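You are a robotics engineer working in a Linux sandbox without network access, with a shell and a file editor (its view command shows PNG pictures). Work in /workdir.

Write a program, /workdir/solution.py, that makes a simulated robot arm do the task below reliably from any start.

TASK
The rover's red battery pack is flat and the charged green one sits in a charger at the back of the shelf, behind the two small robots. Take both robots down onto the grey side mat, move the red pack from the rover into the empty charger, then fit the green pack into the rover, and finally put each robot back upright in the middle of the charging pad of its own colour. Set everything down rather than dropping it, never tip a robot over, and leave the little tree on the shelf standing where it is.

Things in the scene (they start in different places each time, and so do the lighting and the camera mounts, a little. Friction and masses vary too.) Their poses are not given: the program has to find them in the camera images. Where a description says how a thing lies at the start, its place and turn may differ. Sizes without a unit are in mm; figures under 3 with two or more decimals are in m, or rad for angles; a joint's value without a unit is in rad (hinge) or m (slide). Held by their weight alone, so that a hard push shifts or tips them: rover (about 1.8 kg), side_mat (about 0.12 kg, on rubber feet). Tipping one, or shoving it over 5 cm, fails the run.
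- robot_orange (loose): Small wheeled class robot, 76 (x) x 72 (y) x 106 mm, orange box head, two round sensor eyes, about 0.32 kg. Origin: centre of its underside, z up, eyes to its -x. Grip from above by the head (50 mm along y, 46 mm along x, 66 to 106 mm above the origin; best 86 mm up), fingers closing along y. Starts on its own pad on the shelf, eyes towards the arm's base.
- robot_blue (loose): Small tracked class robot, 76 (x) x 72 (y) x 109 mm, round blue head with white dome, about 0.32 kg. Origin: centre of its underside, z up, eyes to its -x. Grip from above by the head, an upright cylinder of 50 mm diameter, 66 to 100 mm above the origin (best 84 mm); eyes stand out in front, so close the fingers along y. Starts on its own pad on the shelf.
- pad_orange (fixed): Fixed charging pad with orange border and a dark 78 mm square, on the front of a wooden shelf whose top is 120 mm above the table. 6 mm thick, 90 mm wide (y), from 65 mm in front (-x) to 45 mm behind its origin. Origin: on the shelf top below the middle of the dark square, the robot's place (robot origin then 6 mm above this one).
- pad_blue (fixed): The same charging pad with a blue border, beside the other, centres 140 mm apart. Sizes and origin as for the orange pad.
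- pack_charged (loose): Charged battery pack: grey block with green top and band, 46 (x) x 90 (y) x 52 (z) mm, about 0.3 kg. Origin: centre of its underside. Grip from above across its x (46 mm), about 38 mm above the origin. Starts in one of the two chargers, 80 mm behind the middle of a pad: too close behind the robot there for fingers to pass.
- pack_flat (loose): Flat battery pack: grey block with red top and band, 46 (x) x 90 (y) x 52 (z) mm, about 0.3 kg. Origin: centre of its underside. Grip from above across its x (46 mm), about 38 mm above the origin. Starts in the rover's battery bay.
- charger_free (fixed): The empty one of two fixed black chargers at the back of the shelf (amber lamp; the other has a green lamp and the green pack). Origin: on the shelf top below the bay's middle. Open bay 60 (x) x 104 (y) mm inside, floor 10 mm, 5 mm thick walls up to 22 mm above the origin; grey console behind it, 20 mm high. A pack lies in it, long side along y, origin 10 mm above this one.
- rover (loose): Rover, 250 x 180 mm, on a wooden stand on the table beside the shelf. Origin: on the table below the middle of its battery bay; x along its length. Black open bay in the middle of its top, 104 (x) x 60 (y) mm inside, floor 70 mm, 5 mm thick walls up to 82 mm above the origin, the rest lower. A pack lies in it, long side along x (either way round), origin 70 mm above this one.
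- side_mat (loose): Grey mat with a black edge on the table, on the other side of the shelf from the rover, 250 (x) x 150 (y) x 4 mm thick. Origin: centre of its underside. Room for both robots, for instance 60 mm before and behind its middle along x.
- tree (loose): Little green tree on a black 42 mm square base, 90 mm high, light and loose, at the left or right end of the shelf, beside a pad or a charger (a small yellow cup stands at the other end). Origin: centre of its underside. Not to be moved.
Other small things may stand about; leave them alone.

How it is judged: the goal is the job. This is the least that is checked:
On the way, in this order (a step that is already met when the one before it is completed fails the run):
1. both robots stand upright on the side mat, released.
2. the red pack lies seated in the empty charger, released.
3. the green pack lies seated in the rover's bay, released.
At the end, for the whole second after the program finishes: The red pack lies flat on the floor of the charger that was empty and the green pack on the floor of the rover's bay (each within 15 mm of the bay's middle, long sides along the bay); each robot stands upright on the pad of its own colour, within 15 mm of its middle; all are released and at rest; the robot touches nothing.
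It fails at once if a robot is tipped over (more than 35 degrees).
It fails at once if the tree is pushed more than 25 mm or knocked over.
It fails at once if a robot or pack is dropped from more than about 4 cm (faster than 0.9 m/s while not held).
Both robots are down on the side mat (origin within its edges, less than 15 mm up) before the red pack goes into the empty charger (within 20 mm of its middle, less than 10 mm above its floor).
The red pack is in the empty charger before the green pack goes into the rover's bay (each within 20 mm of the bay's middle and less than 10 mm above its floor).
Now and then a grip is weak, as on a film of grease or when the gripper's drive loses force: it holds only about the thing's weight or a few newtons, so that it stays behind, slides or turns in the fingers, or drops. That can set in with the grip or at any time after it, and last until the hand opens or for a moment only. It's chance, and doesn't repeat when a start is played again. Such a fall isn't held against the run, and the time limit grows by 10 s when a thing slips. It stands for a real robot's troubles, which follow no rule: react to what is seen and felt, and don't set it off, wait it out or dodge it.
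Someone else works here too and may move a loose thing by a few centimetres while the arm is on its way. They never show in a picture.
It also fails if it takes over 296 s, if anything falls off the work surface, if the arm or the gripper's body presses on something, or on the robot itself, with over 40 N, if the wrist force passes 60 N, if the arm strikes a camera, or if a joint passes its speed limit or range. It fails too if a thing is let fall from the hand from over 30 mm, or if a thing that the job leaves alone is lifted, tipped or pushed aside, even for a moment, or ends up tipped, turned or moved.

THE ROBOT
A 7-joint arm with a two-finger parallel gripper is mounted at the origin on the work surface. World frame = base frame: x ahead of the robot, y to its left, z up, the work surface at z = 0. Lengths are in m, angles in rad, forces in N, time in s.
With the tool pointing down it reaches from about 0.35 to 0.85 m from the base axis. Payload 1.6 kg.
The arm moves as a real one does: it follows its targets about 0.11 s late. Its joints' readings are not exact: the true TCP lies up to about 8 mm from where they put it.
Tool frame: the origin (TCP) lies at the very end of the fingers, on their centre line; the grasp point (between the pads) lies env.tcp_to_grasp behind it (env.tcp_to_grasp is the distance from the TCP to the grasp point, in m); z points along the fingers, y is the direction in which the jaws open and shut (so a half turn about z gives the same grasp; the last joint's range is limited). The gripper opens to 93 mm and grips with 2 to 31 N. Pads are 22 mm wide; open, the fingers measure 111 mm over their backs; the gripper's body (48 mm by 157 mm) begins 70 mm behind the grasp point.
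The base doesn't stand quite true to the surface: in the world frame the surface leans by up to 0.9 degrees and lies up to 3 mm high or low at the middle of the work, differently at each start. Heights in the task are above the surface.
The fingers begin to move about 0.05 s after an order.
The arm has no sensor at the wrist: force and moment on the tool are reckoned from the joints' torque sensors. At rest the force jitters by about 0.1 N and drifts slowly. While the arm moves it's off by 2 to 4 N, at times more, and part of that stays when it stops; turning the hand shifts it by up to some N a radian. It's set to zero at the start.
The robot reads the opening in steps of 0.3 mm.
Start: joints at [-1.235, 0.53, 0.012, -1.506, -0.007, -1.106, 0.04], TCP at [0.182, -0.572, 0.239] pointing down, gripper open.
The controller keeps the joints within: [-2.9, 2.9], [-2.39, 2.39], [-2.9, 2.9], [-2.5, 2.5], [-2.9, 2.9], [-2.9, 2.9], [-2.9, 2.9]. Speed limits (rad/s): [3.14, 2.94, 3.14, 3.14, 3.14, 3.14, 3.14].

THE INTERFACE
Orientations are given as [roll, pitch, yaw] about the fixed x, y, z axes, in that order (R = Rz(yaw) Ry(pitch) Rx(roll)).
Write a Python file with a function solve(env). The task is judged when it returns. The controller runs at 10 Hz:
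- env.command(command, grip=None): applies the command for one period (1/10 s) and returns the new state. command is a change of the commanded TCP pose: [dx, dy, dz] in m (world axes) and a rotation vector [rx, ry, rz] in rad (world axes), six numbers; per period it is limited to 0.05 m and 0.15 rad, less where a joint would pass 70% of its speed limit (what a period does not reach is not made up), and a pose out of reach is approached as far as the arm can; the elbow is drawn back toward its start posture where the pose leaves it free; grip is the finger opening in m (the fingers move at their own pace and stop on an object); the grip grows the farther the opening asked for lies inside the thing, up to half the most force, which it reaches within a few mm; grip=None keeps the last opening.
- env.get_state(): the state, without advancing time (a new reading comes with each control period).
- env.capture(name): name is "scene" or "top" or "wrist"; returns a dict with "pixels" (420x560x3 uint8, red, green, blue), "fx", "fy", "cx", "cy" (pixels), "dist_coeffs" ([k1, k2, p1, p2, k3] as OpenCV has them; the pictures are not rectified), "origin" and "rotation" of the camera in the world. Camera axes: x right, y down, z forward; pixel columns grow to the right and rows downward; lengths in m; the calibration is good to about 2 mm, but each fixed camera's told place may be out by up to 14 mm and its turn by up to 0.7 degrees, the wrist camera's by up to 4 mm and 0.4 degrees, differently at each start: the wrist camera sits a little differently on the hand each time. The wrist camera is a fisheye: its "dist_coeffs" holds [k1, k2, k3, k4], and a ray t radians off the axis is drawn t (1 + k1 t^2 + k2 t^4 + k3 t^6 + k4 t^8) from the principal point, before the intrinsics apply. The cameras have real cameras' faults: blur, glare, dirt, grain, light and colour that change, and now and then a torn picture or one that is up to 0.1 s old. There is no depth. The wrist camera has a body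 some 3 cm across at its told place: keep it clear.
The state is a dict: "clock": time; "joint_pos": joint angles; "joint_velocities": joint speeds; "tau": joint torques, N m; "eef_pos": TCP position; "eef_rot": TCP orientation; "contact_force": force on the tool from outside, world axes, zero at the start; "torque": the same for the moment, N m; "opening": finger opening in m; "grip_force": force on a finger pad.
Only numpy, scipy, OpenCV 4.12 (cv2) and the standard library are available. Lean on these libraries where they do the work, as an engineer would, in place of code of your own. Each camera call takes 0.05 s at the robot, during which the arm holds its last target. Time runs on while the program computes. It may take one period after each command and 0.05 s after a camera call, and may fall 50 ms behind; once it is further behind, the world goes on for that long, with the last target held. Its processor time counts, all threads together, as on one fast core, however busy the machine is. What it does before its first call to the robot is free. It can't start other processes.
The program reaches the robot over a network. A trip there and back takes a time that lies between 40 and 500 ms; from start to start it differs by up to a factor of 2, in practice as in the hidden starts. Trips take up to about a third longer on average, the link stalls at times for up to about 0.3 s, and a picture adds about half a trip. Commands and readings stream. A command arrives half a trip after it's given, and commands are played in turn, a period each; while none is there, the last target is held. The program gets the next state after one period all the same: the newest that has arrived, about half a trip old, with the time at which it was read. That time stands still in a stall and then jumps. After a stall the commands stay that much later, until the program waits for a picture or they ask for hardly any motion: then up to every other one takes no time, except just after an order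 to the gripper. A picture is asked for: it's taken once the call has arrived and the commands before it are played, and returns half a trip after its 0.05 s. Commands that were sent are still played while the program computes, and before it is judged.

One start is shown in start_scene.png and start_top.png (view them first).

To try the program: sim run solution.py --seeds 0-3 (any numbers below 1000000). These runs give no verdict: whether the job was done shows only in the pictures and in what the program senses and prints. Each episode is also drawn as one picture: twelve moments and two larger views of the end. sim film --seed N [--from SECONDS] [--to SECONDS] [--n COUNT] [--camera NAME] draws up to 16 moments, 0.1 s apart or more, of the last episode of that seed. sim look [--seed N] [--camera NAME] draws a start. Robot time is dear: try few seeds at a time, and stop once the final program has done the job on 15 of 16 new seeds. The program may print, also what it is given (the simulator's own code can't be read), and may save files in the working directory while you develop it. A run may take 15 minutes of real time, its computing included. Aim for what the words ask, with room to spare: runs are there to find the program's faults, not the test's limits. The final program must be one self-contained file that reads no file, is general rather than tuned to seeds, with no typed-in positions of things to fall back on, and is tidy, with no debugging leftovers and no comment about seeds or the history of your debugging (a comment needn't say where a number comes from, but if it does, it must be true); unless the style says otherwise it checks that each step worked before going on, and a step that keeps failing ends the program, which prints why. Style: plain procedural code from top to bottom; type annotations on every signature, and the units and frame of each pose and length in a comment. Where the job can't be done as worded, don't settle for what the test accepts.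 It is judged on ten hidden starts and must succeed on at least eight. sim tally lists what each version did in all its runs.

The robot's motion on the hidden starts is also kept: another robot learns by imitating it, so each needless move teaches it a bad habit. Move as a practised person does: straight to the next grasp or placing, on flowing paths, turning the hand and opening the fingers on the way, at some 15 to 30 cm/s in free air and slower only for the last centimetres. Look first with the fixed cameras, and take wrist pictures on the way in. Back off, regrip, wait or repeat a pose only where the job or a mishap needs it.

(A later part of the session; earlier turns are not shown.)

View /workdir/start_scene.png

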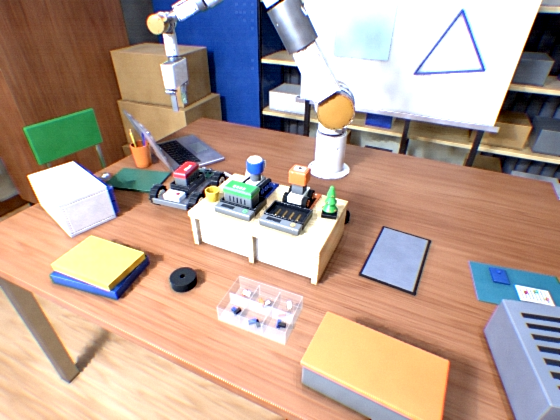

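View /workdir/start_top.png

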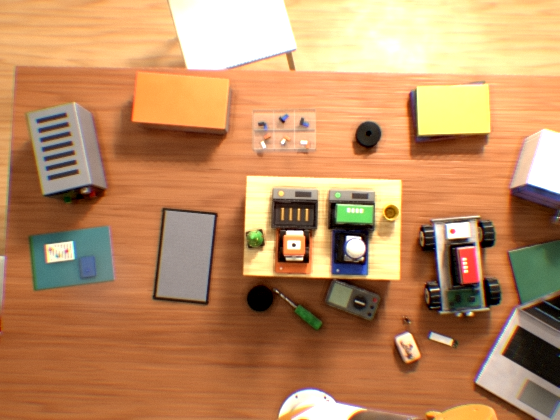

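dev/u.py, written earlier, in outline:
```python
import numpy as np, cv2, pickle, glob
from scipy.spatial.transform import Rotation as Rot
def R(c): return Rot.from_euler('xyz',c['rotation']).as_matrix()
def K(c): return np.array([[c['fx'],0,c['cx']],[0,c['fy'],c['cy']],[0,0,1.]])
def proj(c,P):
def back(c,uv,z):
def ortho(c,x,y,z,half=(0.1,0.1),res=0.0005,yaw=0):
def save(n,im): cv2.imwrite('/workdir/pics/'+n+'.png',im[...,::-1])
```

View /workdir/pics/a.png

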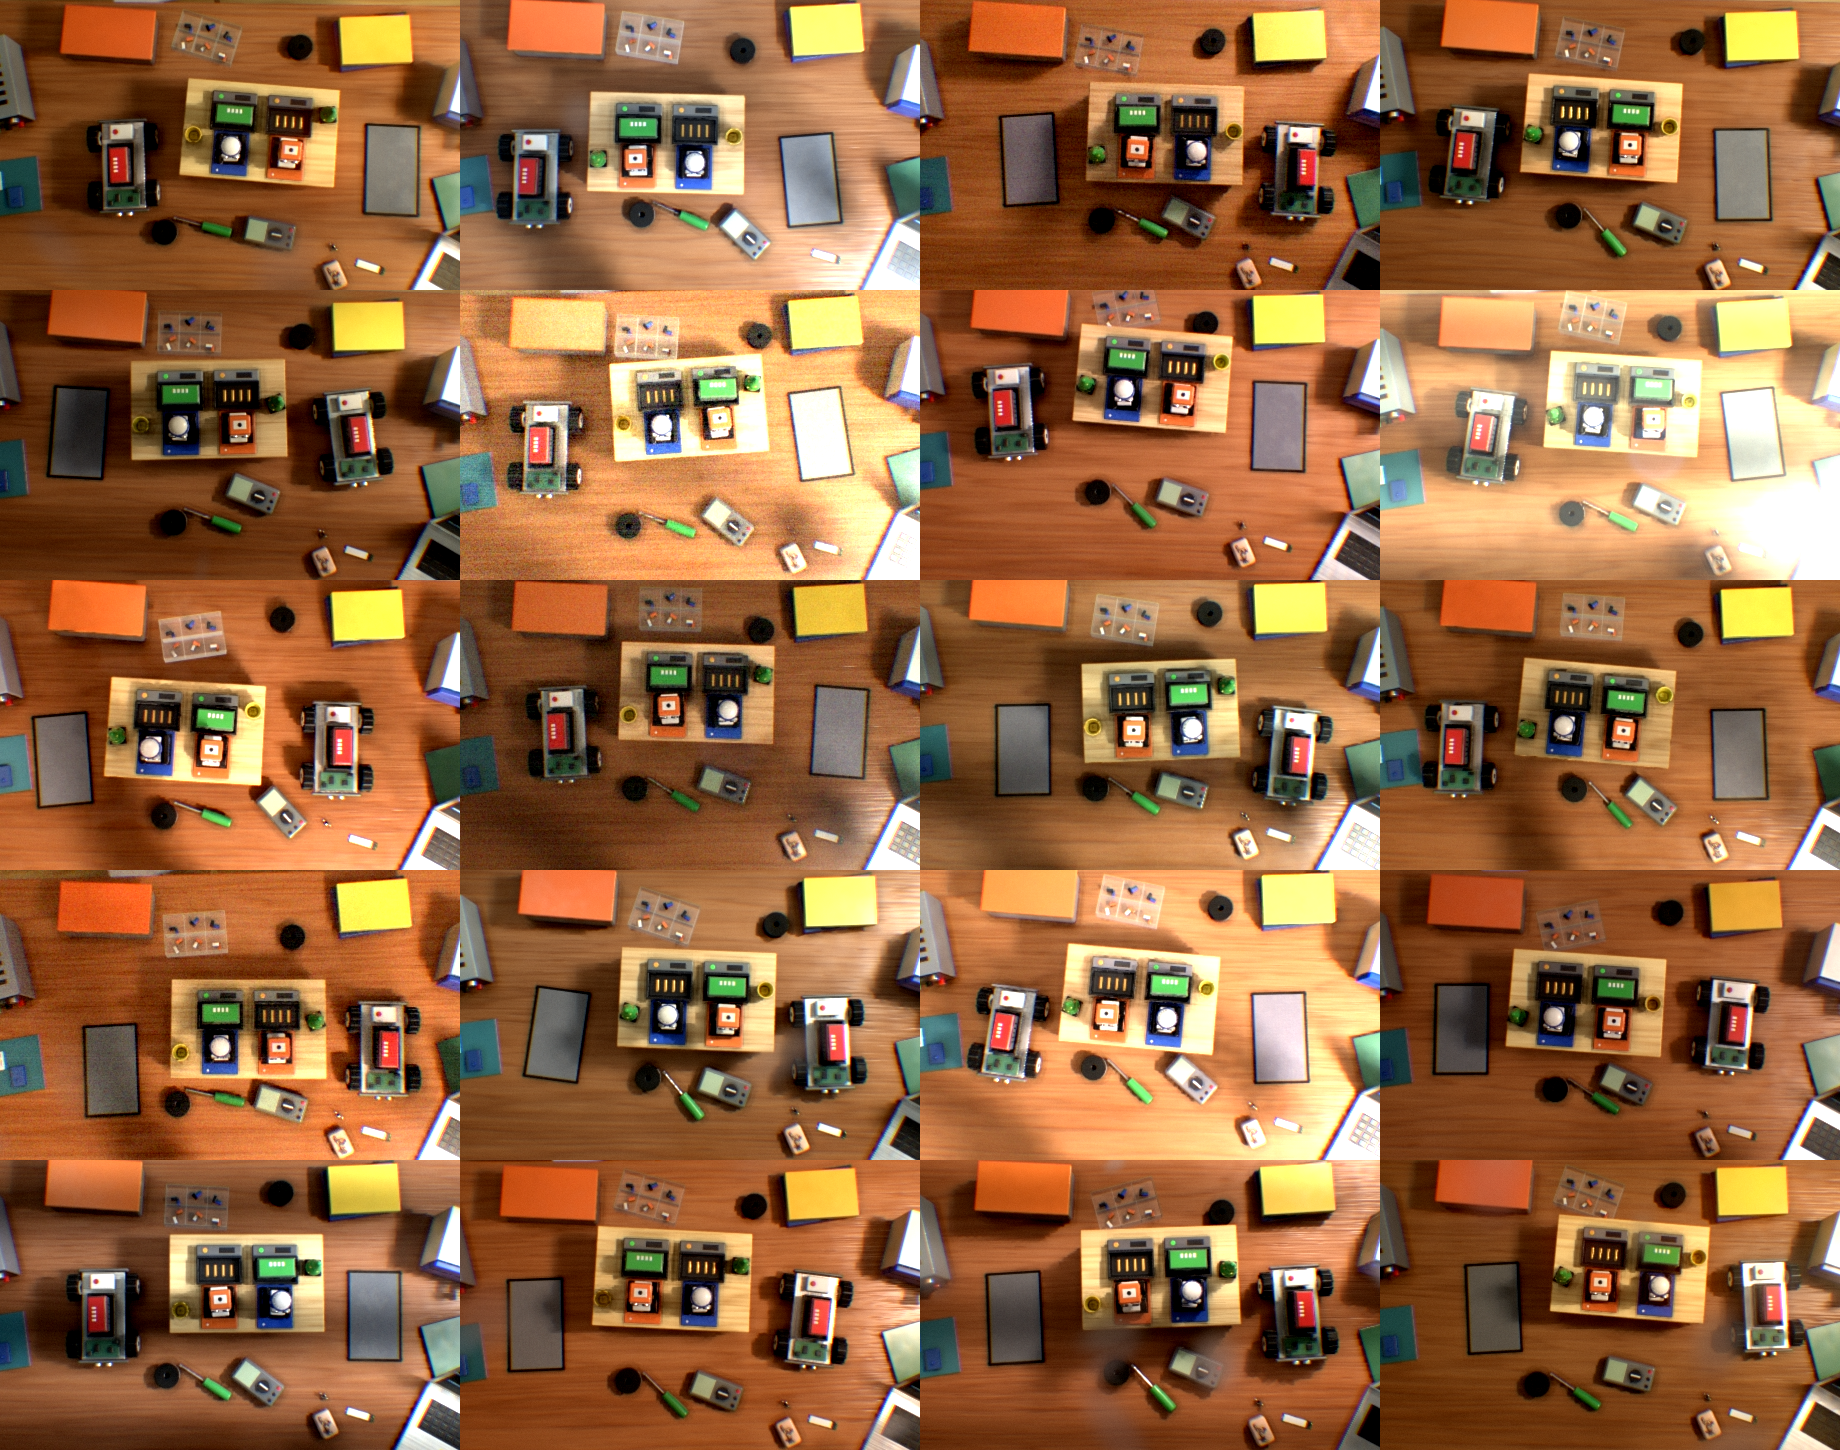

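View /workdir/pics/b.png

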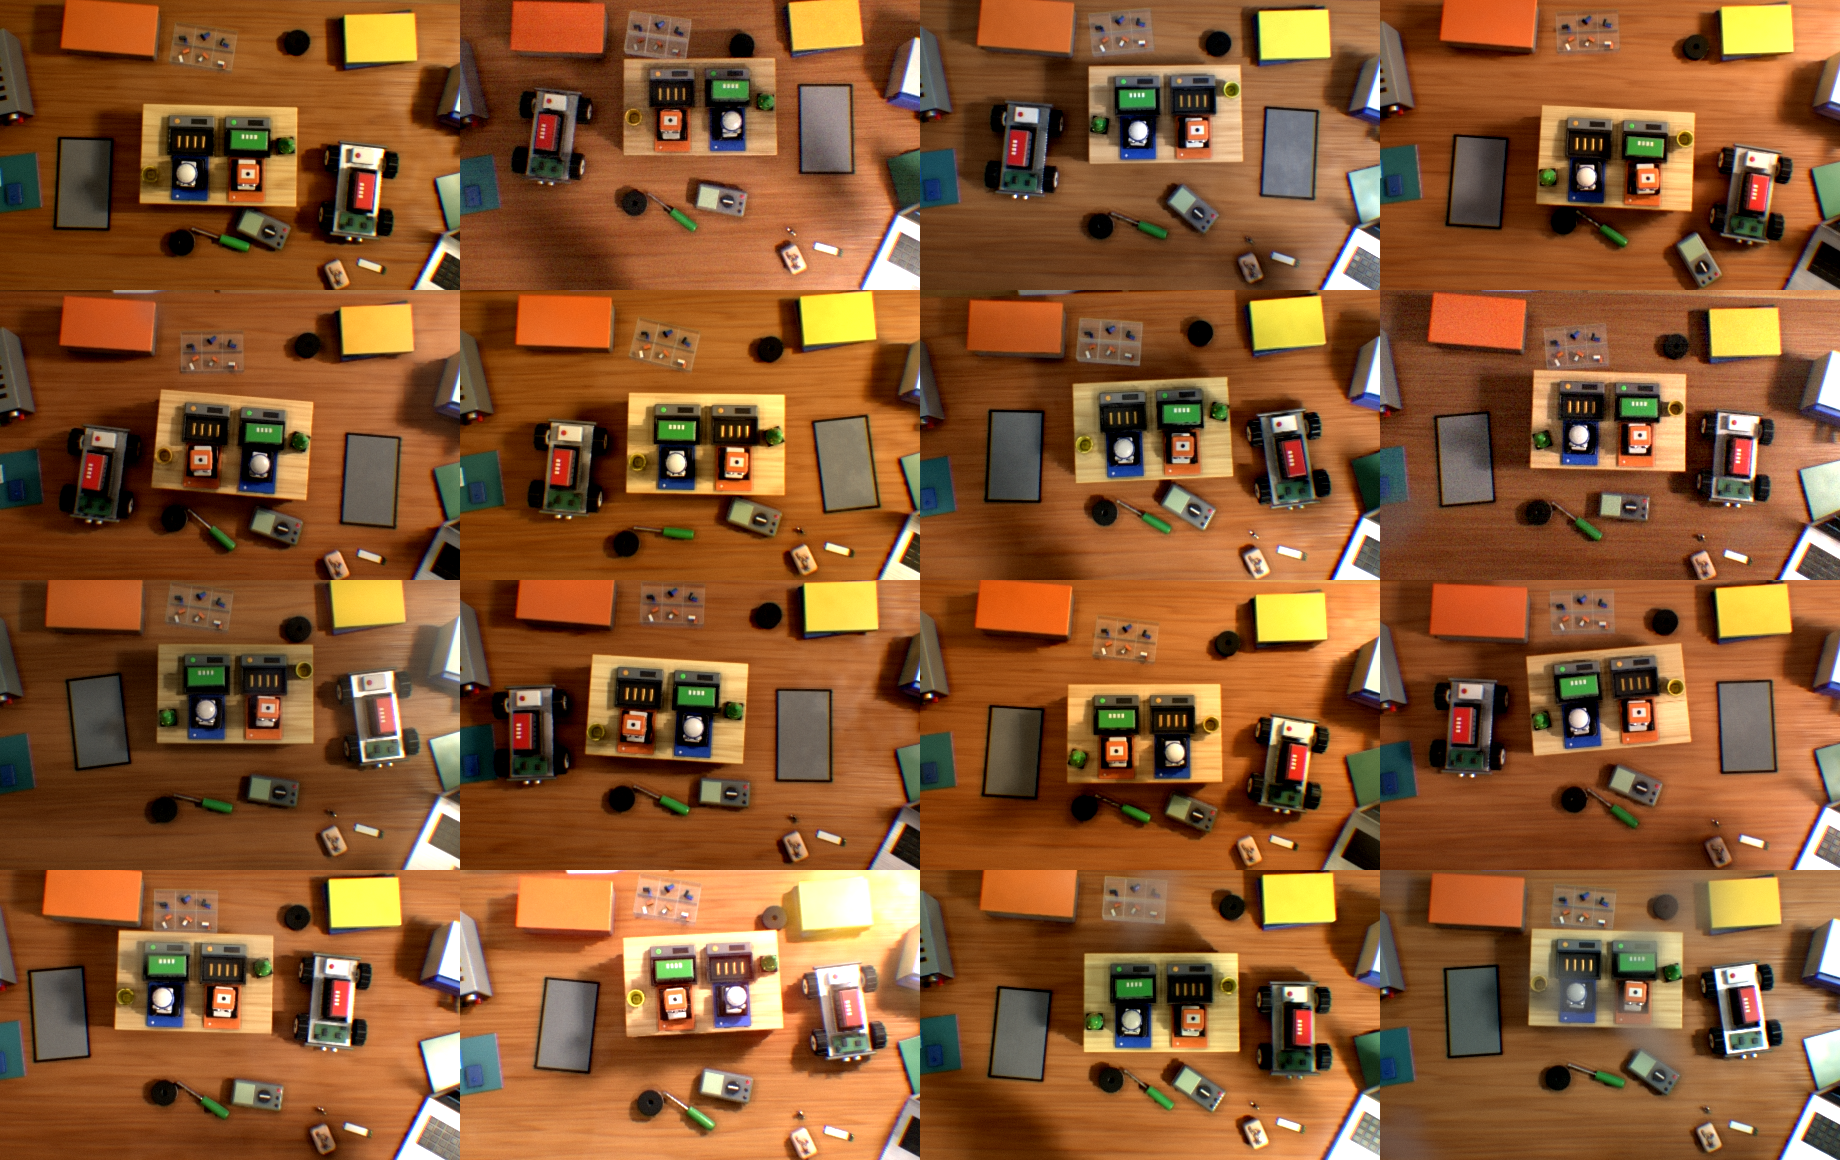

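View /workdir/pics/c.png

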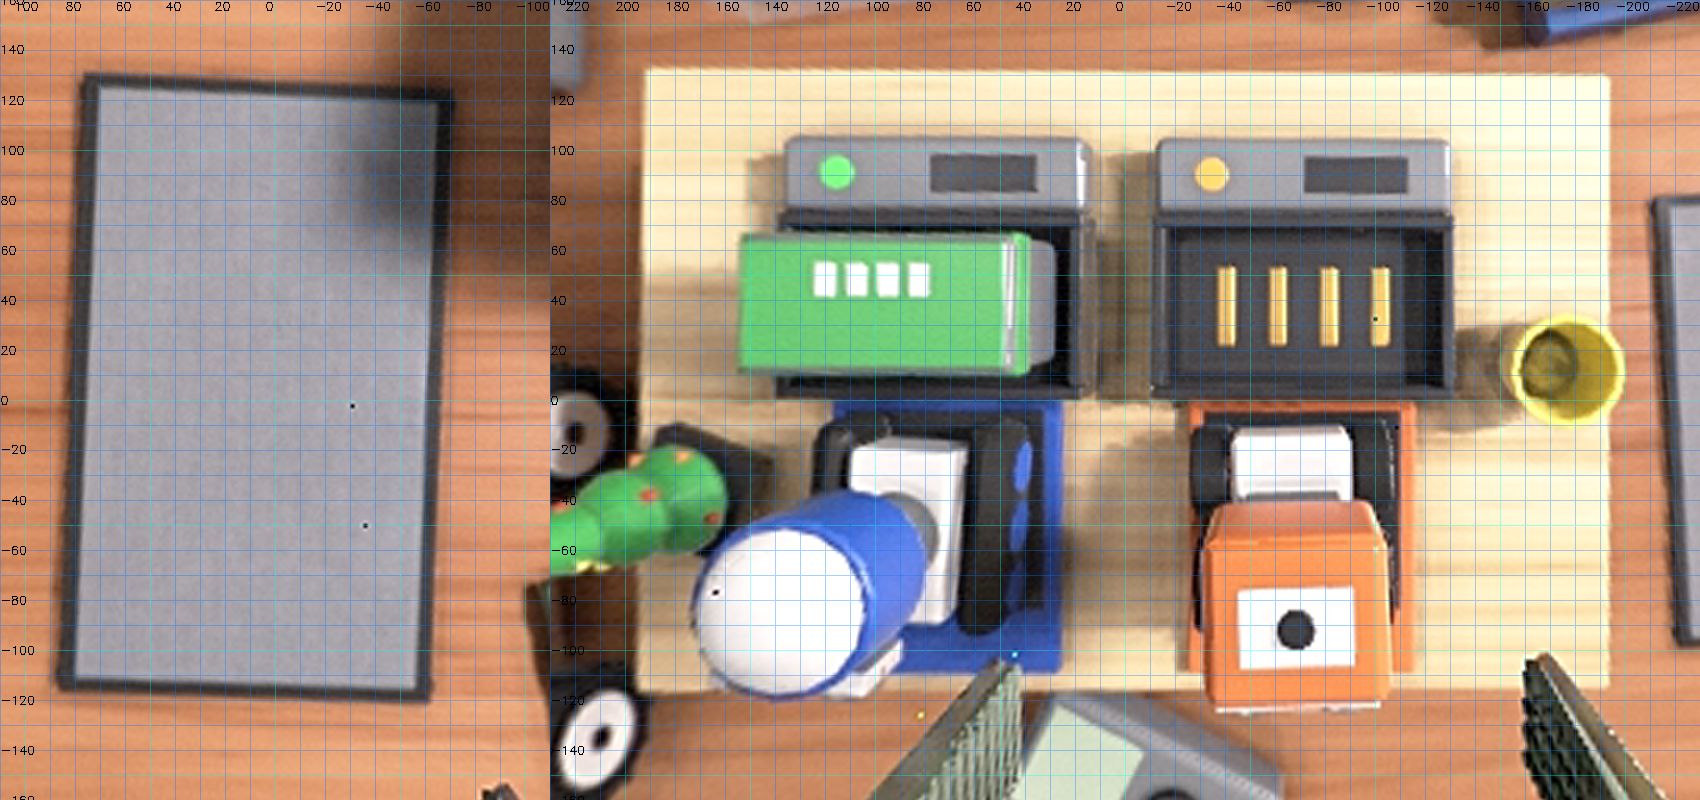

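```bash
cd /workdir; cat > dev/vision.py <<'E'
"""Swap a rover's battery pack: clear two robots off a shelf, exchange the packs, put the robots back.

Units: m, rad, N, s, except in the models' outlines, which are written in mm.
A pose is a 4x4 matrix, in the world frame unless its comment names another frame.
Hand frame: origin at the TCP, x towards the wrist camera, y along the jaws' travel, z up the fingers.
A thing's frame is that of the task, but a pack's x runs along its long side, so that the
jaws close along y on everything. Shelf frame: on its top, midway between the pads' origins.
"""
from dataclasses import dataclass, field
from typing import Any, NamedTuple

import cv2
import numpy as np
from scipy.ndimage import gaussian_filter1d
from scipy.spatial.transform import Rotation

cv2.setNumThreads(1)

Array = np.ndarray
Colour = tuple[int, int, int]  # red, green, blue
Span = tuple[float, float]  # from, to


# ---------------------------------------------------------------- poses

def pose_of(x: float = 0, y: float = 0, z: float = 0, roll: float = 0, pitch: float = 0, yaw: float = 0) -> Array:
    """Pose from a place (m) and turns about the fixed axes (rad), in the caller's frame."""
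    pose = np.eye(4)
    pose[:3, :3] = Rotation.from_euler("xyz", [roll, pitch, yaw]).as_matrix()
    pose[:3, 3] = x, y, z
    return pose


def numbers_of(pose: Array) -> Array:
    """The inverse of pose_of: x, y, z (m), roll, pitch, yaw (rad)."""
    return np.r_[pose[:3, 3], Rotation.from_matrix(pose[:3, :3]).as_euler("xyz")]


def relative(frame: Array, pose: Array) -> Array:
    """A world pose, expressed in another frame."""
    return np.linalg.inv(frame) @ pose


def apply(pose: Array, points: Array) -> Array:
    """Points (m) in the pose's own frame, expressed in its parent frame."""
    return points @ pose[:3, :3].T + pose[:3, 3]


def wrap(angle: float, period: float = 2 * np.pi) -> float:
    """The equivalent angle (rad) nearest to zero."""
    return (angle + period / 2) % period - period / 2


# ---------------------------------------------------------------- what the things look like

class Part(NamedTuple):
    """An upright convex prism of one colour; lengths in m, in its thing's frame."""
    corners: Array  # vertices of both faces
    rim: Array  # points along the outlines of both faces
    outward: Array  # the outline's normal at each of them
    colour: Colour


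def prism(outline: Array, z: Span, colour: Colour) -> Part:
    """Part from an anticlockwise outline and a span of height (mm, thing's frame)."""
    rim, outward = [], []
    for a, b in zip(outline, np.roll(outline, -1, axis=0)):
        length = np.linalg.norm(b - a)
        count = int(np.clip(round(length / 4), 1, 24))
        rim += [a + (b - a) * (i + 0.5) / count for i in range(count)]
        outward += [np.array([b[1] - a[1], a[0] - b[0], 0]) / length] * count
    levels = z if z[1] - z[0] > 2 else z[1:]
    return Part(np.array([[*p, h] for h in levels for p in outline]) / 1000,
                np.array([[*p, h] for h in levels for p in rim]) / 1000,
                np.array(outward * len(levels)), colour)


def block(x: Span, y: Span, z: Span, colour: Colour) -> Part:
    """Box with the given spans (mm, thing's frame)."""
    return prism(np.array([[x[0], y[0]], [x[1], y[0]], [x[1], y[1]], [x[0], y[1]]], float), z, colour)


def disc(x: float, y: float, radius: float, z: Span, colour: Colour) -> Part:
    """Upright cylinder (mm, thing's frame)."""
    turn = np.linspace(0, 2 * np.pi, int(max(12, 2 * radius)), endpoint=False)
    return prism(np.c_[x + radius * np.cos(turn), y + radius * np.sin(turn)], z, colour)


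TABLE, WOOD, GOLD = (160, 100, 60), (230, 200, 140), (230, 185, 85)
BLACK, DARK, GREY, SILVER, WHITE = (35, 35, 38), (65, 65, 68), (130, 130, 135), (185, 185, 185), (240, 240, 240)
ORANGE, BLUE, RED, GREEN, BOARD = (235, 120, 55), (45, 75, 190), (220, 60, 60), (70, 185, 80), (65, 120, 85)


# Each model lists its parts in the order in which they hide each other from above.
def shelf_model(orange_side: int, free_side: int) -> list[Part]:
    """Shelf with pads and chargers; a side is +1 or -1 along the shelf's y."""
    parts = [block((-73, 175), (-195, 195), (-15, 0), WOOD)]
    for side in (1, -1):
        y = 70 * side
        parts += [block((-65, 45), (y - 45, y + 45), (0, 6), ORANGE if side == orange_side else BLUE),
                  block((-39, 39), (y - 39, y + 39), (6, 6.3), BLACK),
                  disc(-56, y + 30, 3, (6, 7), WHITE),
                  block((116, 143), (y - 55, y + 55), (0, 20), GREY),
                  block((123, 137), (y - 40, y), (20, 20.5), DARK),
                  disc(130, y + 35, 6, (20, 21), GOLD if side == free_side else GREEN),
                  block((45, 115), (y - 57, y + 57), (0, 22), BLACK)]
        if side == free_side:
            parts += [block((65, 95), (y + d - 3, y + d + 3), (10, 10.3), GOLD) for d in (-30, -10, 10, 30)]
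    return parts


def rover_model() -> list[Part]:
    """Rover: wheels, deck, bumpers, circuit board, switch box and bay."""
    parts = [block((x - 33, x + 33), (y - 14, y + 14), (40, 60), BLACK) for x in (-76, 76) for y in (-76, 76)]
    parts += [block((-113, 113), (-55, 55), (50, 57), SILVER),
              block((113, 123), (-63, 63), (58, 60), GREY), block((-123, -113), (-63, 63), (58, 60), GREY),
              block((-108, -58), (-42, 42), (57, 59), BOARD),
              block((-97, -77), (7, 19), (59, 65), DARK), block((-97, -83), (-27, -13), (59, 65), DARK),
              block((68, 108), (-30, 30), (57, 72), WHITE), disc(89, 15, 6.5, (72, 74), RED),
              block((-57, 57), (-35, 35), (57, 82), BLACK)]
    return parts


def pack_model(colour: Colour) -> list[Part]:
    """Battery pack: body, band, top plate and the four white marks on one side of it."""
    parts = [block((-45, 45), (-23, 23), (12, 40), DARK), block((-45.4, 45.4), (-23.4, 23.4), (40, 46), colour),
             block((-44.5, 44.5), (-22.5, 22.5), (48, 50), GREY), block((-42, 42), (-20, 20), (52, 52.4), colour)]
    return parts + [block((x - 3.5, x + 3.5), (3, 13), (52, 53), WHITE) for x in (-15, -5, 5, 15)]


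def robot_model(colour: Colour) -> list[Part]:
    """Class robot: wheels or tracks, body, neck and head."""
    parts = [block((-36, 36), (-36, -21), (5, 28), BLACK), block((-36, 36), (21, 36), (5, 28), BLACK),
             block((-31, 32), (-19, 19), (24, 36), WHITE), disc(0, 0, 14, (36, 66), GREY)]
    if colour == ORANGE:
        return parts + [block((-22.5, 22.5), (-24.5, 24.5), (68, 104), ORANGE),
                        block((-10, 10), (-15, 15), (106, 106.5), WHITE), disc(0, 0, 5, (106, 108), DARK)]
    return parts + [disc(0, 0, 25, (66, 100), BLUE), disc(0, 0, 22.5, (100, 101), WHITE),
                    disc(0, 0, 18, (104, 105), WHITE)]


def hand_model(opening: float) -> list[Part]:
    """Generous outline of what the hand hides from the wrist camera at this opening (m); hand frame."""
    inner = 500 * opening - 1
    parts = [block((-60, 20), (-90, 90), (80, 82), BLACK)]
    for a, b, z in ((inner, inner + 12, (-2, 82)), (inner, inner + 45, (62, 82))):
        parts += [block((-14, 14), (a, b), z, BLACK), block((-14, 14), (-b, -a), z, BLACK)]
    return parts


MAT_MODEL = [block((-125, 125), (-75, 75), (0, 4), BLACK), block((-120, 120), (-70, 70), (4, 4.2), GREY)]


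@dataclass
class Thing:
    """What is believed about one thing."""
    parts: list[Part]
    pose: Array  # world frame
    support: str = ""  # name of the thing that it stands on, and moves with


World = dict[str, Thing]  # supports come before what stands on them


def shift(world: World, name: str, pose: Array) -> None:
    """Give a thing a new world pose and take along what stands on it."""
    change = pose @ np.linalg.inv(world[name].pose)
    for key, thing in world.items():
        if name in (key, thing.support):
            thing.pose = change @ thing.pose


# ---------------------------------------------------------------- finding things in pictures

class View(NamedTuple):
    """A picture, redrawn as a pinhole camera that looks straight down would see it (world x up, y left)."""
    image: Array  # brightness and two colour differences
    usable: Array  # 1 where the picture shows the scene, 0 on the hand and outside the lens' field
    origin: Array  # m, world frame
    focal: float  # pixels


OPPONENT = np.array([[0.25, 0.25, 0.25], [0.8, -0.8, 0], [0.4, 0.4, -0.8]], np.float32)
LOOKING_DOWN = np.array([[0, -1, 0], [-1, 0, 0], [0, 0, -1]], float)  # a View's axes in the world


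def make_view(shot: dict[str, Any]) -> View:
    """Undistort a picture and turn it to look straight down."""
    lens = np.array([[shot["fx"], 0, shot["cx"]], [0, shot["fy"], shot["cy"]], [0, 0, 1]])
    distortion = np.asarray(shot["dist_coeffs"], float)
    fisheye = len(distortion) == 4
    focal, size = (280.0, 660) if fisheye else (shot["fx"], 600)  # pixels
    pinhole = np.array([[focal, 0, (size - 1) / 2], [0, focal, (size - 1) / 2], [0, 0, 1]])
    turn = LOOKING_DOWN.T @ Rotation.from_euler("xyz", shot["rotation"]).as_matrix()
    maps = (cv2.fisheye if fisheye else cv2).initUndistortRectifyMap(
        lens, distortion, turn, pinhole, (size, size), cv2.CV_32FC1)
    pixels = cv2.remap(shot["pixels"], *maps, cv2.INTER_LINEAR, borderMode=cv2.BORDER_REPLICATE)
    usable = cv2.remap(np.ones(shot["pixels"].shape[:2], np.uint8), *maps, cv2.INTER_NEAREST)
    image = cv2.GaussianBlur(cv2.transform(pixels.astype(np.float32), OPPONENT), (3, 3), 0.6)
    return View(image, usable, np.asarray(shot["origin"], float), focal)


def shrink(view: View, factor: int) -> View:
    """The same view with fewer pixels."""
    size = (len(view.image) // factor,) * 2
    return View(cv2.resize(view.image, size, interpolation=cv2.INTER_AREA),
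                cv2.resize(view.usable, size, interpolation=cv2.INTER_NEAREST), view.origin, view.focal / factor)


def project(view: View, points: Array) -> Array:
    """Columns and rows of points (m, world frame)."""
    ray = points - view.origin
    return (len(view.image) - 1) / 2 + view.focal * ray[:, 1::-1] / np.minimum(ray[:, 2:], -0.01)


def paint(canvas: Array, view: View, part: Part, pose: Array, value: int) -> None:
    """Fill the silhouette of a part whose thing has this world pose."""
    corners = np.round(16 * project(view, apply(pose, part.corners))).astype(np.int32)
    cv2.fillConvexPoly(canvas, cv2.convexHull(corners), value, shift=4)


def draw(view: View, world: World, name: str) -> tuple[Array, Array, range]:
    """Expected picture: each pixel's part number (0: table), each number's colour, the named thing's numbers."""
    labels, colours, own = np.zeros(view.usable.shape, np.uint8), [TABLE], range(0)
    for key, thing in world.items():
        if key == name:
            own = range(len(colours), len(colours) + len(thing.parts))
        for part in thing.parts:
            paint(labels, view, part, thing.pose, len(colours))
            colours.append(part.colour)
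    return labels, np.array(colours, np.float32) @ OPPONENT.T, own


def search(view: View, world: World, name: str, starts: list[Array], reach: float) -> list[tuple[float, Array]]:
    """Slide a thing's expected picture up to `reach` (m) sideways from each world pose in `starts`.

    Returns the correlation and world pose of each start's best match, the best first.
    """
    thing, size, found = world[name], len(view.image), []
    before = thing.pose
    group = {key: other for key, other in world.items() if name in (key, other.support)}
    for start in starts:
        shift(world, name, start)
        labels, colours, _ = draw(view, group, name)
        scale = view.focal / (view.origin[2] - apply(start, thing.parts[-1].corners)[:, 2].max())  # pixels/m
        mask = (labels > 0).astype(np.uint8)
        if not thing.support:  # the table around it is part of the pattern
            mask = cv2.dilate(mask, np.ones((2 * int(0.012 * scale) + 1,) * 2, np.uint8))
        mask &= view.usable
        if mask.sum() < 50:
            continue
        u, v, width, height = cv2.boundingRect(mask)
        margin = int(reach * scale) + 1
        u0, v0 = max(u - margin, 0), max(v - margin, 0)
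        window = view.image[v0:min(v + height + margin, size), u0:min(u + width + margin, size)]
        pattern = cv2.GaussianBlur(colours[labels[v:v + height, u:u + width]], (3, 3), 0.7)
        score = cv2.matchTemplate(window, pattern, cv2.TM_CCOEFF_NORMED, mask=mask[v:v + height, u:u + width])
        _, best, _, (du, dv) = cv2.minMaxLoc(np.nan_to_num(score, nan=0, posinf=0, neginf=0))
        found.append((best, pose_of((v - v0 - dv) / scale, (u - u0 - du) / scale) @ start))
    shift(world, name, before)
    return sorted(found, key=lambda match: -match[0])


def measure_edges(view: View, world: World, name: str, reach: int) -> tuple[Array, Array, Array]:
    """Look for a thing's visible edges, up to `reach` pixels to either side of where they are expected.

    Returns points on the edges (m, world frame), the edges' normals in the picture, and how far
    along its normal each edge was seen (pixels; infinite where it was not).
    """
    thing = world[name]
    labels, colours, own = draw(view, world, name)
    number = np.repeat(own, [len(part.rim) for part in thing.parts])
    points = apply(thing.pose, np.vstack([part.rim for part in thing.parts]))
    outward = np.vstack([part.outward for part in thing.parts]) @ thing.pose[:3, :3].T
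    at = project(view, points)
    normal = project(view, points + 0.001 * outward) - at
    normal /= np.linalg.norm(normal, axis=1, keepdims=True)
    inner, outer = (np.clip(np.round(at + d * normal).astype(int), 0, len(labels) - 1)[:, ::-1].T for d in (-1.2, 1.8))
    contrast = colours[labels[tuple(outer)]] - colours[number]
    strength = np.linalg.norm(contrast, axis=1)
    visible = ((labels[tuple(inner)] == number) & (labels[tuple(outer)] < number) & (strength > 35)
               & (view.usable[tuple(inner)] & view.usable[tuple(outer)] > 0))
    points, at, normal = points[visible], at[visible], normal[visible]
    if len(points) < 12:
        return points, normal, np.full(len(points), np.inf)
    steps = np.arange(-reach - 1.5, reach + 1.6, 0.5)  # pixels
    line = (at[:, None] + steps[:, None] * normal[:, None]).astype(np.float32)
    profile = cv2.remap(view.image, line, None, cv2.INTER_LINEAR)
    change = profile[:, 4:] - profile[:, :-4]
    response = np.einsum("nsc,nc->ns", change, contrast[visible] / strength[visible, None])
    middle = response[:, 1:-1]
    peak = ((middle >= response[:, :-2]) & (middle > response[:, 2:]) & (middle > 0.1 * strength[visible, None])
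            & (middle > 0.6 * np.linalg.norm(change[:, 1:-1], axis=2)))
    steps = steps[3:-3]
    best = np.argmax(peak * middle / (1 + (2 * steps / reach) ** 2), axis=1)
    a, b, c = (response[np.arange(len(best)), best + k] for k in range(3))
    offset = steps[best] + 0.25 * (c - a) / np.maximum(2 * b - a - c, 1e-6)
    return points, normal, np.where(peak.any(axis=1), offset, np.inf)


def fit(view: View, world: World, name: str, start: Array, spread: Array) -> float:
    """Move a thing from the world pose `start` until its edges lie on those in the picture.

    `spread` says how far it may be from there: x, y, z (m) and turns (rad) about its own axes.
    Returns the share of its visible edges that then match.
    """
    moved = np.zeros(6)  # in the frame of `start`
    for reach in (7, 4, 3, 2):  # pixels
        pose = start @ pose_of(*moved)
        shift(world, name, pose)
        points, normal, offset = measure_edges(view, world, name, reach)
        seen = np.isfinite(offset)
        if seen.sum() < 12:
            return 0.0
        local = apply(np.linalg.inv(pose), points[seen])
        at = project(view, points[seen])
        slope = np.stack([np.sum((project(view, apply(start @ pose_of(*(moved + nudge)), local)) - at)
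                                 * normal[seen], axis=1) / 1e-4 for nudge in 1e-4 * np.eye(6)], axis=1)
        error = offset[seen]
        for tolerance in np.geomspace(reach, max(reach / 4, 0.7), 4):  # pixels
            weight = 1 / (1 + (error / tolerance) ** 2) ** 2
            step = np.linalg.solve(slope.T @ (weight[:, None] * slope) + np.diag(spread ** -2),
                                   slope.T @ (weight * offset[seen]) - moved / spread ** 2)
            error = offset[seen] - slope @ step
        moved += step
    shift(world, name, start @ pose_of(*moved))
    return float(np.sum(np.abs(error) < 1.2) / len(offset))


def turned(pose: Array, degrees: Any) -> list[Array]:
    """A world pose, turned about its own z by each of these angles."""
    return [pose @ pose_of(yaw=np.radians(angle)) for angle in degrees]
E
cat > dev/survey.py <<'E'

SHELF_TOP, PAD_TOP, CHARGER_FLOOR, BAY_FLOOR, MAT_TOP = 0.120, 0.006, 0.010, 0.070, 0.004  # m above each origin
STATION_Y, CHARGER_X = 0.070, 0.080  # m, shelf frame
LEVEL = np.array([0.02, 0.02, 1e-4, 1e-4, 1e-4, 0.1])  # spreads for fit(): height and lean known
LEANING = np.array([0.02, 0.02, 0.01, 0.008, 0.008, 0.1])  # height and lean to be measured too
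STANDING = np.array([0.02, 0.02, 0.0007, 1e-4, 1e-4, 0.1])  # on a support that has just been measured


def pad_place(side: int) -> Array:
    """Pose of a robot on a pad, shelf frame."""
    return pose_of(0, side * STATION_Y, PAD_TOP)


def charger_place(side: int) -> Array:
    """Pose of a pack in a charger, shelf frame."""
    return pose_of(CHARGER_X, side * STATION_Y, CHARGER_FLOOR, yaw=-np.pi / 2)


def shelf_things(pose: Array, orange_side: int, free_side: int) -> World:
    """The shelf at this world pose with what stands on it at the start."""
    return {"shelf": Thing(shelf_model(orange_side, free_side), pose),
            "green pack": Thing(pack_model(GREEN), pose @ charger_place(-free_side), "shelf"),
            "orange robot": Thing(robot_model(ORANGE), pose @ pad_place(orange_side), "shelf"),
            "blue robot": Thing(robot_model(BLUE), pose @ pad_place(-orange_side), "shelf")}


def survey(view: View) -> tuple[World, int, int, float]:
    """Find everything in the top camera's view.

    Returns the things, the sides of the orange pad and the free charger, and the worst correlation.
    """
    coarse = shrink(view, 2)
    below = view.origin[:2]  # m, world frame
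    layouts = []
    pose = pose_of(*below, SHELF_TOP)
    for orange_side in (1, -1):
        for free_side in (1, -1):
            things = shelf_things(pose, orange_side, free_side)
            layouts.append((*search(coarse, things, "shelf", [pose], 0.45)[0], things, orange_side, free_side))
    pose = max(layouts, key=lambda layout: layout[0])[1]
    pose = search(coarse, max(layouts, key=lambda layout: layout[0])[2], "shelf", turned(pose, range(-15, 16, 3)), 0.03)[0][1]
    layouts = [(*search(view, things, "shelf", [pose], 0.01)[0], things, *sides) for _, _, things, *sides in layouts]
    print(np.round(sorted(l[0] for l in layouts),2),end=' ')
    score, pose, on_shelf, orange_side, free_side = max(layouts, key=lambda layout: layout[0])
    q=fit(view, on_shelf, "shelf", pose, LEVEL)
    shelf = on_shelf["shelf"].pose
    ends = [shelf @ pose_of(0, side * 0.36, -SHELF_TOP) for side in (1, -1)]
    world = {"mat": Thing(MAT_MODEL, np.eye(4)), "rover": Thing(rover_model(), np.eye(4)),
             "red pack": Thing(pack_model(RED), pose_of(z=BAY_FLOOR, yaw=0), "rover")}
    angles = [*range(-18, 19, 6)]
    rovers = [search(coarse, world, "rover", turned(end, angles + [180 + a for a in angles]), 0.16)[0] for end in ends]
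    rover_end = int(rovers[1][0] > rovers[0][0])
    mat = search(coarse, world, "mat", turned(ends[1 - rover_end], range(-18, 19, 3)), 0.16)[0]
    q1=fit(view, world, "rover", rovers[rover_end][1], LEVEL)
    q2=fit(view, world, "mat", mat[1], LEVEL)
    print(np.round([rovers[rover_end][0],rovers[1-rover_end][0],mat[0],q,q1,q2],2),np.round(relative(shelf,world['rover'].pose)[:2,3],2),np.round(relative(shelf,world['mat'].pose)[:2,3],2),np.round(shelf[:2,3],2))
    return world | on_shelf, orange_side, free_side, min(score, rovers[rover_end][0], mat[0])
E
cat > dev/dbg.py <<'E'
import numpy as np, cv2
def overlay(S,view,world,names,scale=2):
    im=cv2.transform(view.image,np.linalg.inv(S.OPPONENT)).clip(0,255)*(0.6+0.4*view.usable[...,None])
    im=cv2.resize(im.astype(np.uint8),None,fx=scale,fy=scale,interpolation=cv2.INTER_CUBIC)
    for n in names:
        p,nr,off=S.measure_edges(view,world,n,2)
        for a,o in zip(S.project(view,p),off):
            cv2.circle(im,tuple(np.round((a+.5)*scale-.5).astype(int).tolist()),1,(0,255,255) if abs(o)<1.2 else (255,0,255),-1)
    return im
E
cd dev; cat vision.py survey.py > v1.py; python3 -c "
from u import *
import v1 as S, time
from dbg import *
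c=dict(pickle.load(open(glob.glob('../data/p0*')[0],'rb'))['top'])
ims=[]
for s in range(4,40):
  c['pixels']=np.ascontiguousarray(cv2.imread('../data/tops/%d.png'%s)[...,::-1])
  t=time.time();v=S.make_view(c);print(s,end=' ');w,o,f,q=S.survey(v);t=time.time()-t
  ims.append(overlay(S,v,w,list(w),1)[180:350,70:530])
print(t)
save('a',np.vstack([np.hstack(ims[4*i:4*i+4]) for i in range(9)]))
"
```

View /workdir/pics/a.png

```text
4 [0.32 0.42 0.67 0.77] [0.78 0.22 0.78 0.83 0.65 0.72] [-0.06  0.35] [-0.01 -0.37] [ 0.52 -0.06]
5 [0.35 0.45 0.71 0.81] [0.82 0.27 0.76 0.9  0.75 0.77] [-0.04  0.34] [-0.03 -0.39] [0.49 0.07]
6 [0.35 0.45 0.64 0.74] [0.71 0.33 0.76 0.88 0.57 0.79] [-0.03 -0.35] [-0.02  0.36] [ 0.52 -0.03]
7 [0.35 0.45 0.69 0.8 ] [0.77 0.26 0.83 0.91 0.63 0.91] [-0.03  0.34] [-0.04 -0.39] [0.53 0.03]
8 [0.3  0.42 0.64 0.75] [0.73 0.3  0.76 0.85 0.7  0.74] [-0.02 -0.37] [0.01 0.36] [0.55 0.06]
9 [0.31 0.43 0.59 0.72] [0.8  0.35 0.75 0.76 0.65 0.69] [-0.02  0.38] [-0.03 -0.35] [0.56 0.01]
10 [0.32 0.43 0.66 0.76] [0.78 0.33 0.79 0.88 0.7  0.67] [-0.06  0.37] [-0.03 -0.35] [0.63 0.01]
11 [0.31 0.4  0.59 0.69] [0.76 0.28 0.66 0.74 0.62 0.61] [-0.05  0.35] [ 0.01 -0.36] [ 0.57 -0.02]
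12 [0.34 0.46 0.64 0.75] [0.74 0.3  0.8  0.88 0.63 0.94] [ 0.03 -0.39] [-0.04  0.34] [0.48 0.13]
13 [0.34 0.45 0.68 0.78] [0.81 0.26 0.8  0.84 0.69 0.68] [-0.06  0.34] [-0.03 -0.39] [ 0.57 -0.01]
14 [0.31 0.44 0.64 0.77] [0.69 0.34 0.78 0.84 0.67 0.89] [-0.07 -0.34] [-0.03  0.37] [ 0.52 -0.02]
15 [0.33 0.45 0.69 0.81] [0.79 0.29 0.8  0.79 0.75 0.75] [-0.06  0.34] [-0.02 -0.39] [0.52 0.05]
16 [0.35 0.45 0.69 0.78] [0.75 0.29 0.81 0.81 0.69 0.73] [ 0.   -0.35] [-0.06  0.37] [ 0.45 -0.03]
17 [0.34 0.45 0.68 0.79] [0.72 0.29 0.79 0.87 0.57 0.82] [-0.04 -0.34] [-0.05  0.37] [ 0.53 -0.  ]
18 [0.34 0.46 0.67 0.79] [0.77 0.26 0.67 0.85 0.68 0.78] [-0.06  0.33] [-0.01 -0.39] [0.53 0.04]
19 [0.36 0.46 0.69 0.79] [0.7  0.27 0.74 0.91 0.67 0.68] [ 0.03 -0.37] [-0.03  0.34] [0.52 0.07]
20 [0.32 0.45 0.61 0.74] [0.78 0.28 0.67 0.9  0.68 0.66] [-0.03  0.37] [-0.03 -0.35] [ 0.54 -0.03]
21 [0.36 0.46 0.7  0.81] [0.73 0.27 0.78 0.94 0.7  0.82] [-0.03 -0.37] [-0.08  0.37] [0.55 0.06]
22 [0.39 0.51 0.62 0.74] [0.73 0.37 0.78 0.81 0.5  0.92] [-0.05 -0.36] [-0.03  0.39] [ 0.56 -0.02]
23 [0.35 0.46 0.63 0.73] [0.66 0.26 0.77 0.81 0.59 0.67] [-0.01 -0.36] [-0.07  0.36] [ 0.58 -0.04]
24 [0.34 0.44 0.68 0.78] [0.74 0.27 0.76 0.88 0.64 0.81] [-0.03 -0.36] [-0.03  0.36] [0.46 0.04]
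25 [0.3  0.41 0.67 0.79] [0.81 0.29 0.76 0.78 0.64 0.66] [-0.02  0.39] [ 0.   -0.35] [ 0.58 -0.01]
26 [0.34 0.44 0.67 0.78] [0.8  0.26 0.78 0.8  0.65 0.64] [-0.03  0.37] [-0.04 -0.34] [ 0.57 -0.03]
27 [0.36 0.46 0.66 0.75] [0.74 0.31 0.78 0.82 0.57 0.75] [-0.02 -0.35] [-0.03  0.37] [ 0.46 -0.  ]
28 [0.41 0.51 0.65 0.74] [0.77 0.28 0.83 0.82 0.55 0.76] [-0.05  0.34] [-0.01 -0.38] [0.46 0.01]
29 [0.34 0.44 0.67 0.77] [0.75 0.24 0.85 0.81 0.62 0.96] [-0.01  0.35] [ 0.01 -0.38] [ 0.47 -0.03]
30 [0.37 0.48 0.72 0.82] [0.77 0.32 0.84 0.81 0.67 0.8 ] [-0.03 -0.35] [0.   0.37] [0.5 0. ]
31 [0.31 0.41 0.66 0.76] [0.71 0.32 0.72 0.81 0.59 0.83] [-0.03 -0.33] [-0.05  0.39] [0.52 0.01]
32 [0.3  0.4  0.66 0.77] [0.63 0.3  0.84 0.82 0.62 0.91] [ 0.   -0.37] [-0.01  0.37] [ 0.57 -0.  ]
33 [0.39 0.49 0.69 0.79] [0.75 0.29 0.86 0.82 0.6  0.97] [-0.03  0.35] [ 0.01 -0.37] [0.53 0.07]
34 [0.41 0.5  0.64 0.73] [0.7  0.25 0.73 0.82 0.53 0.74] [-0.03 -0.37] [0.01 0.36] [0.47 0.03]
35 [0.3  0.41 0.68 0.78] [0.79 0.31 0.83 0.77 0.67 0.89] [0.02 0.37] [-0.04 -0.37] [0.55 0.01]
36 [0.28 0.38 0.67 0.77] [0.73 0.3  0.79 0.88 0.71 0.85] [ 0.02 -0.36] [-0.03  0.37] [0.57 0.1 ]
37 [0.3  0.42 0.6  0.72] [0.65 0.26 0.8  0.85 0.6  0.91] [-0.03 -0.37] [-0.03  0.37] [ 0.57 -0.02]
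38 [0.36 0.45 0.71 0.8 ] [0.72 0.27 0.8  0.89 0.64 0.77] [-0.01 -0.35] [-0.02  0.38] [ 0.52 -0.02]
39 [0.34 0.44 0.61 0.72] [0.64 0.25 0.79 0.74 0.67 0.67] [-0.01 -0.35] [-0.03  0.36] [0.58 0.02]
0.72782301902771
```

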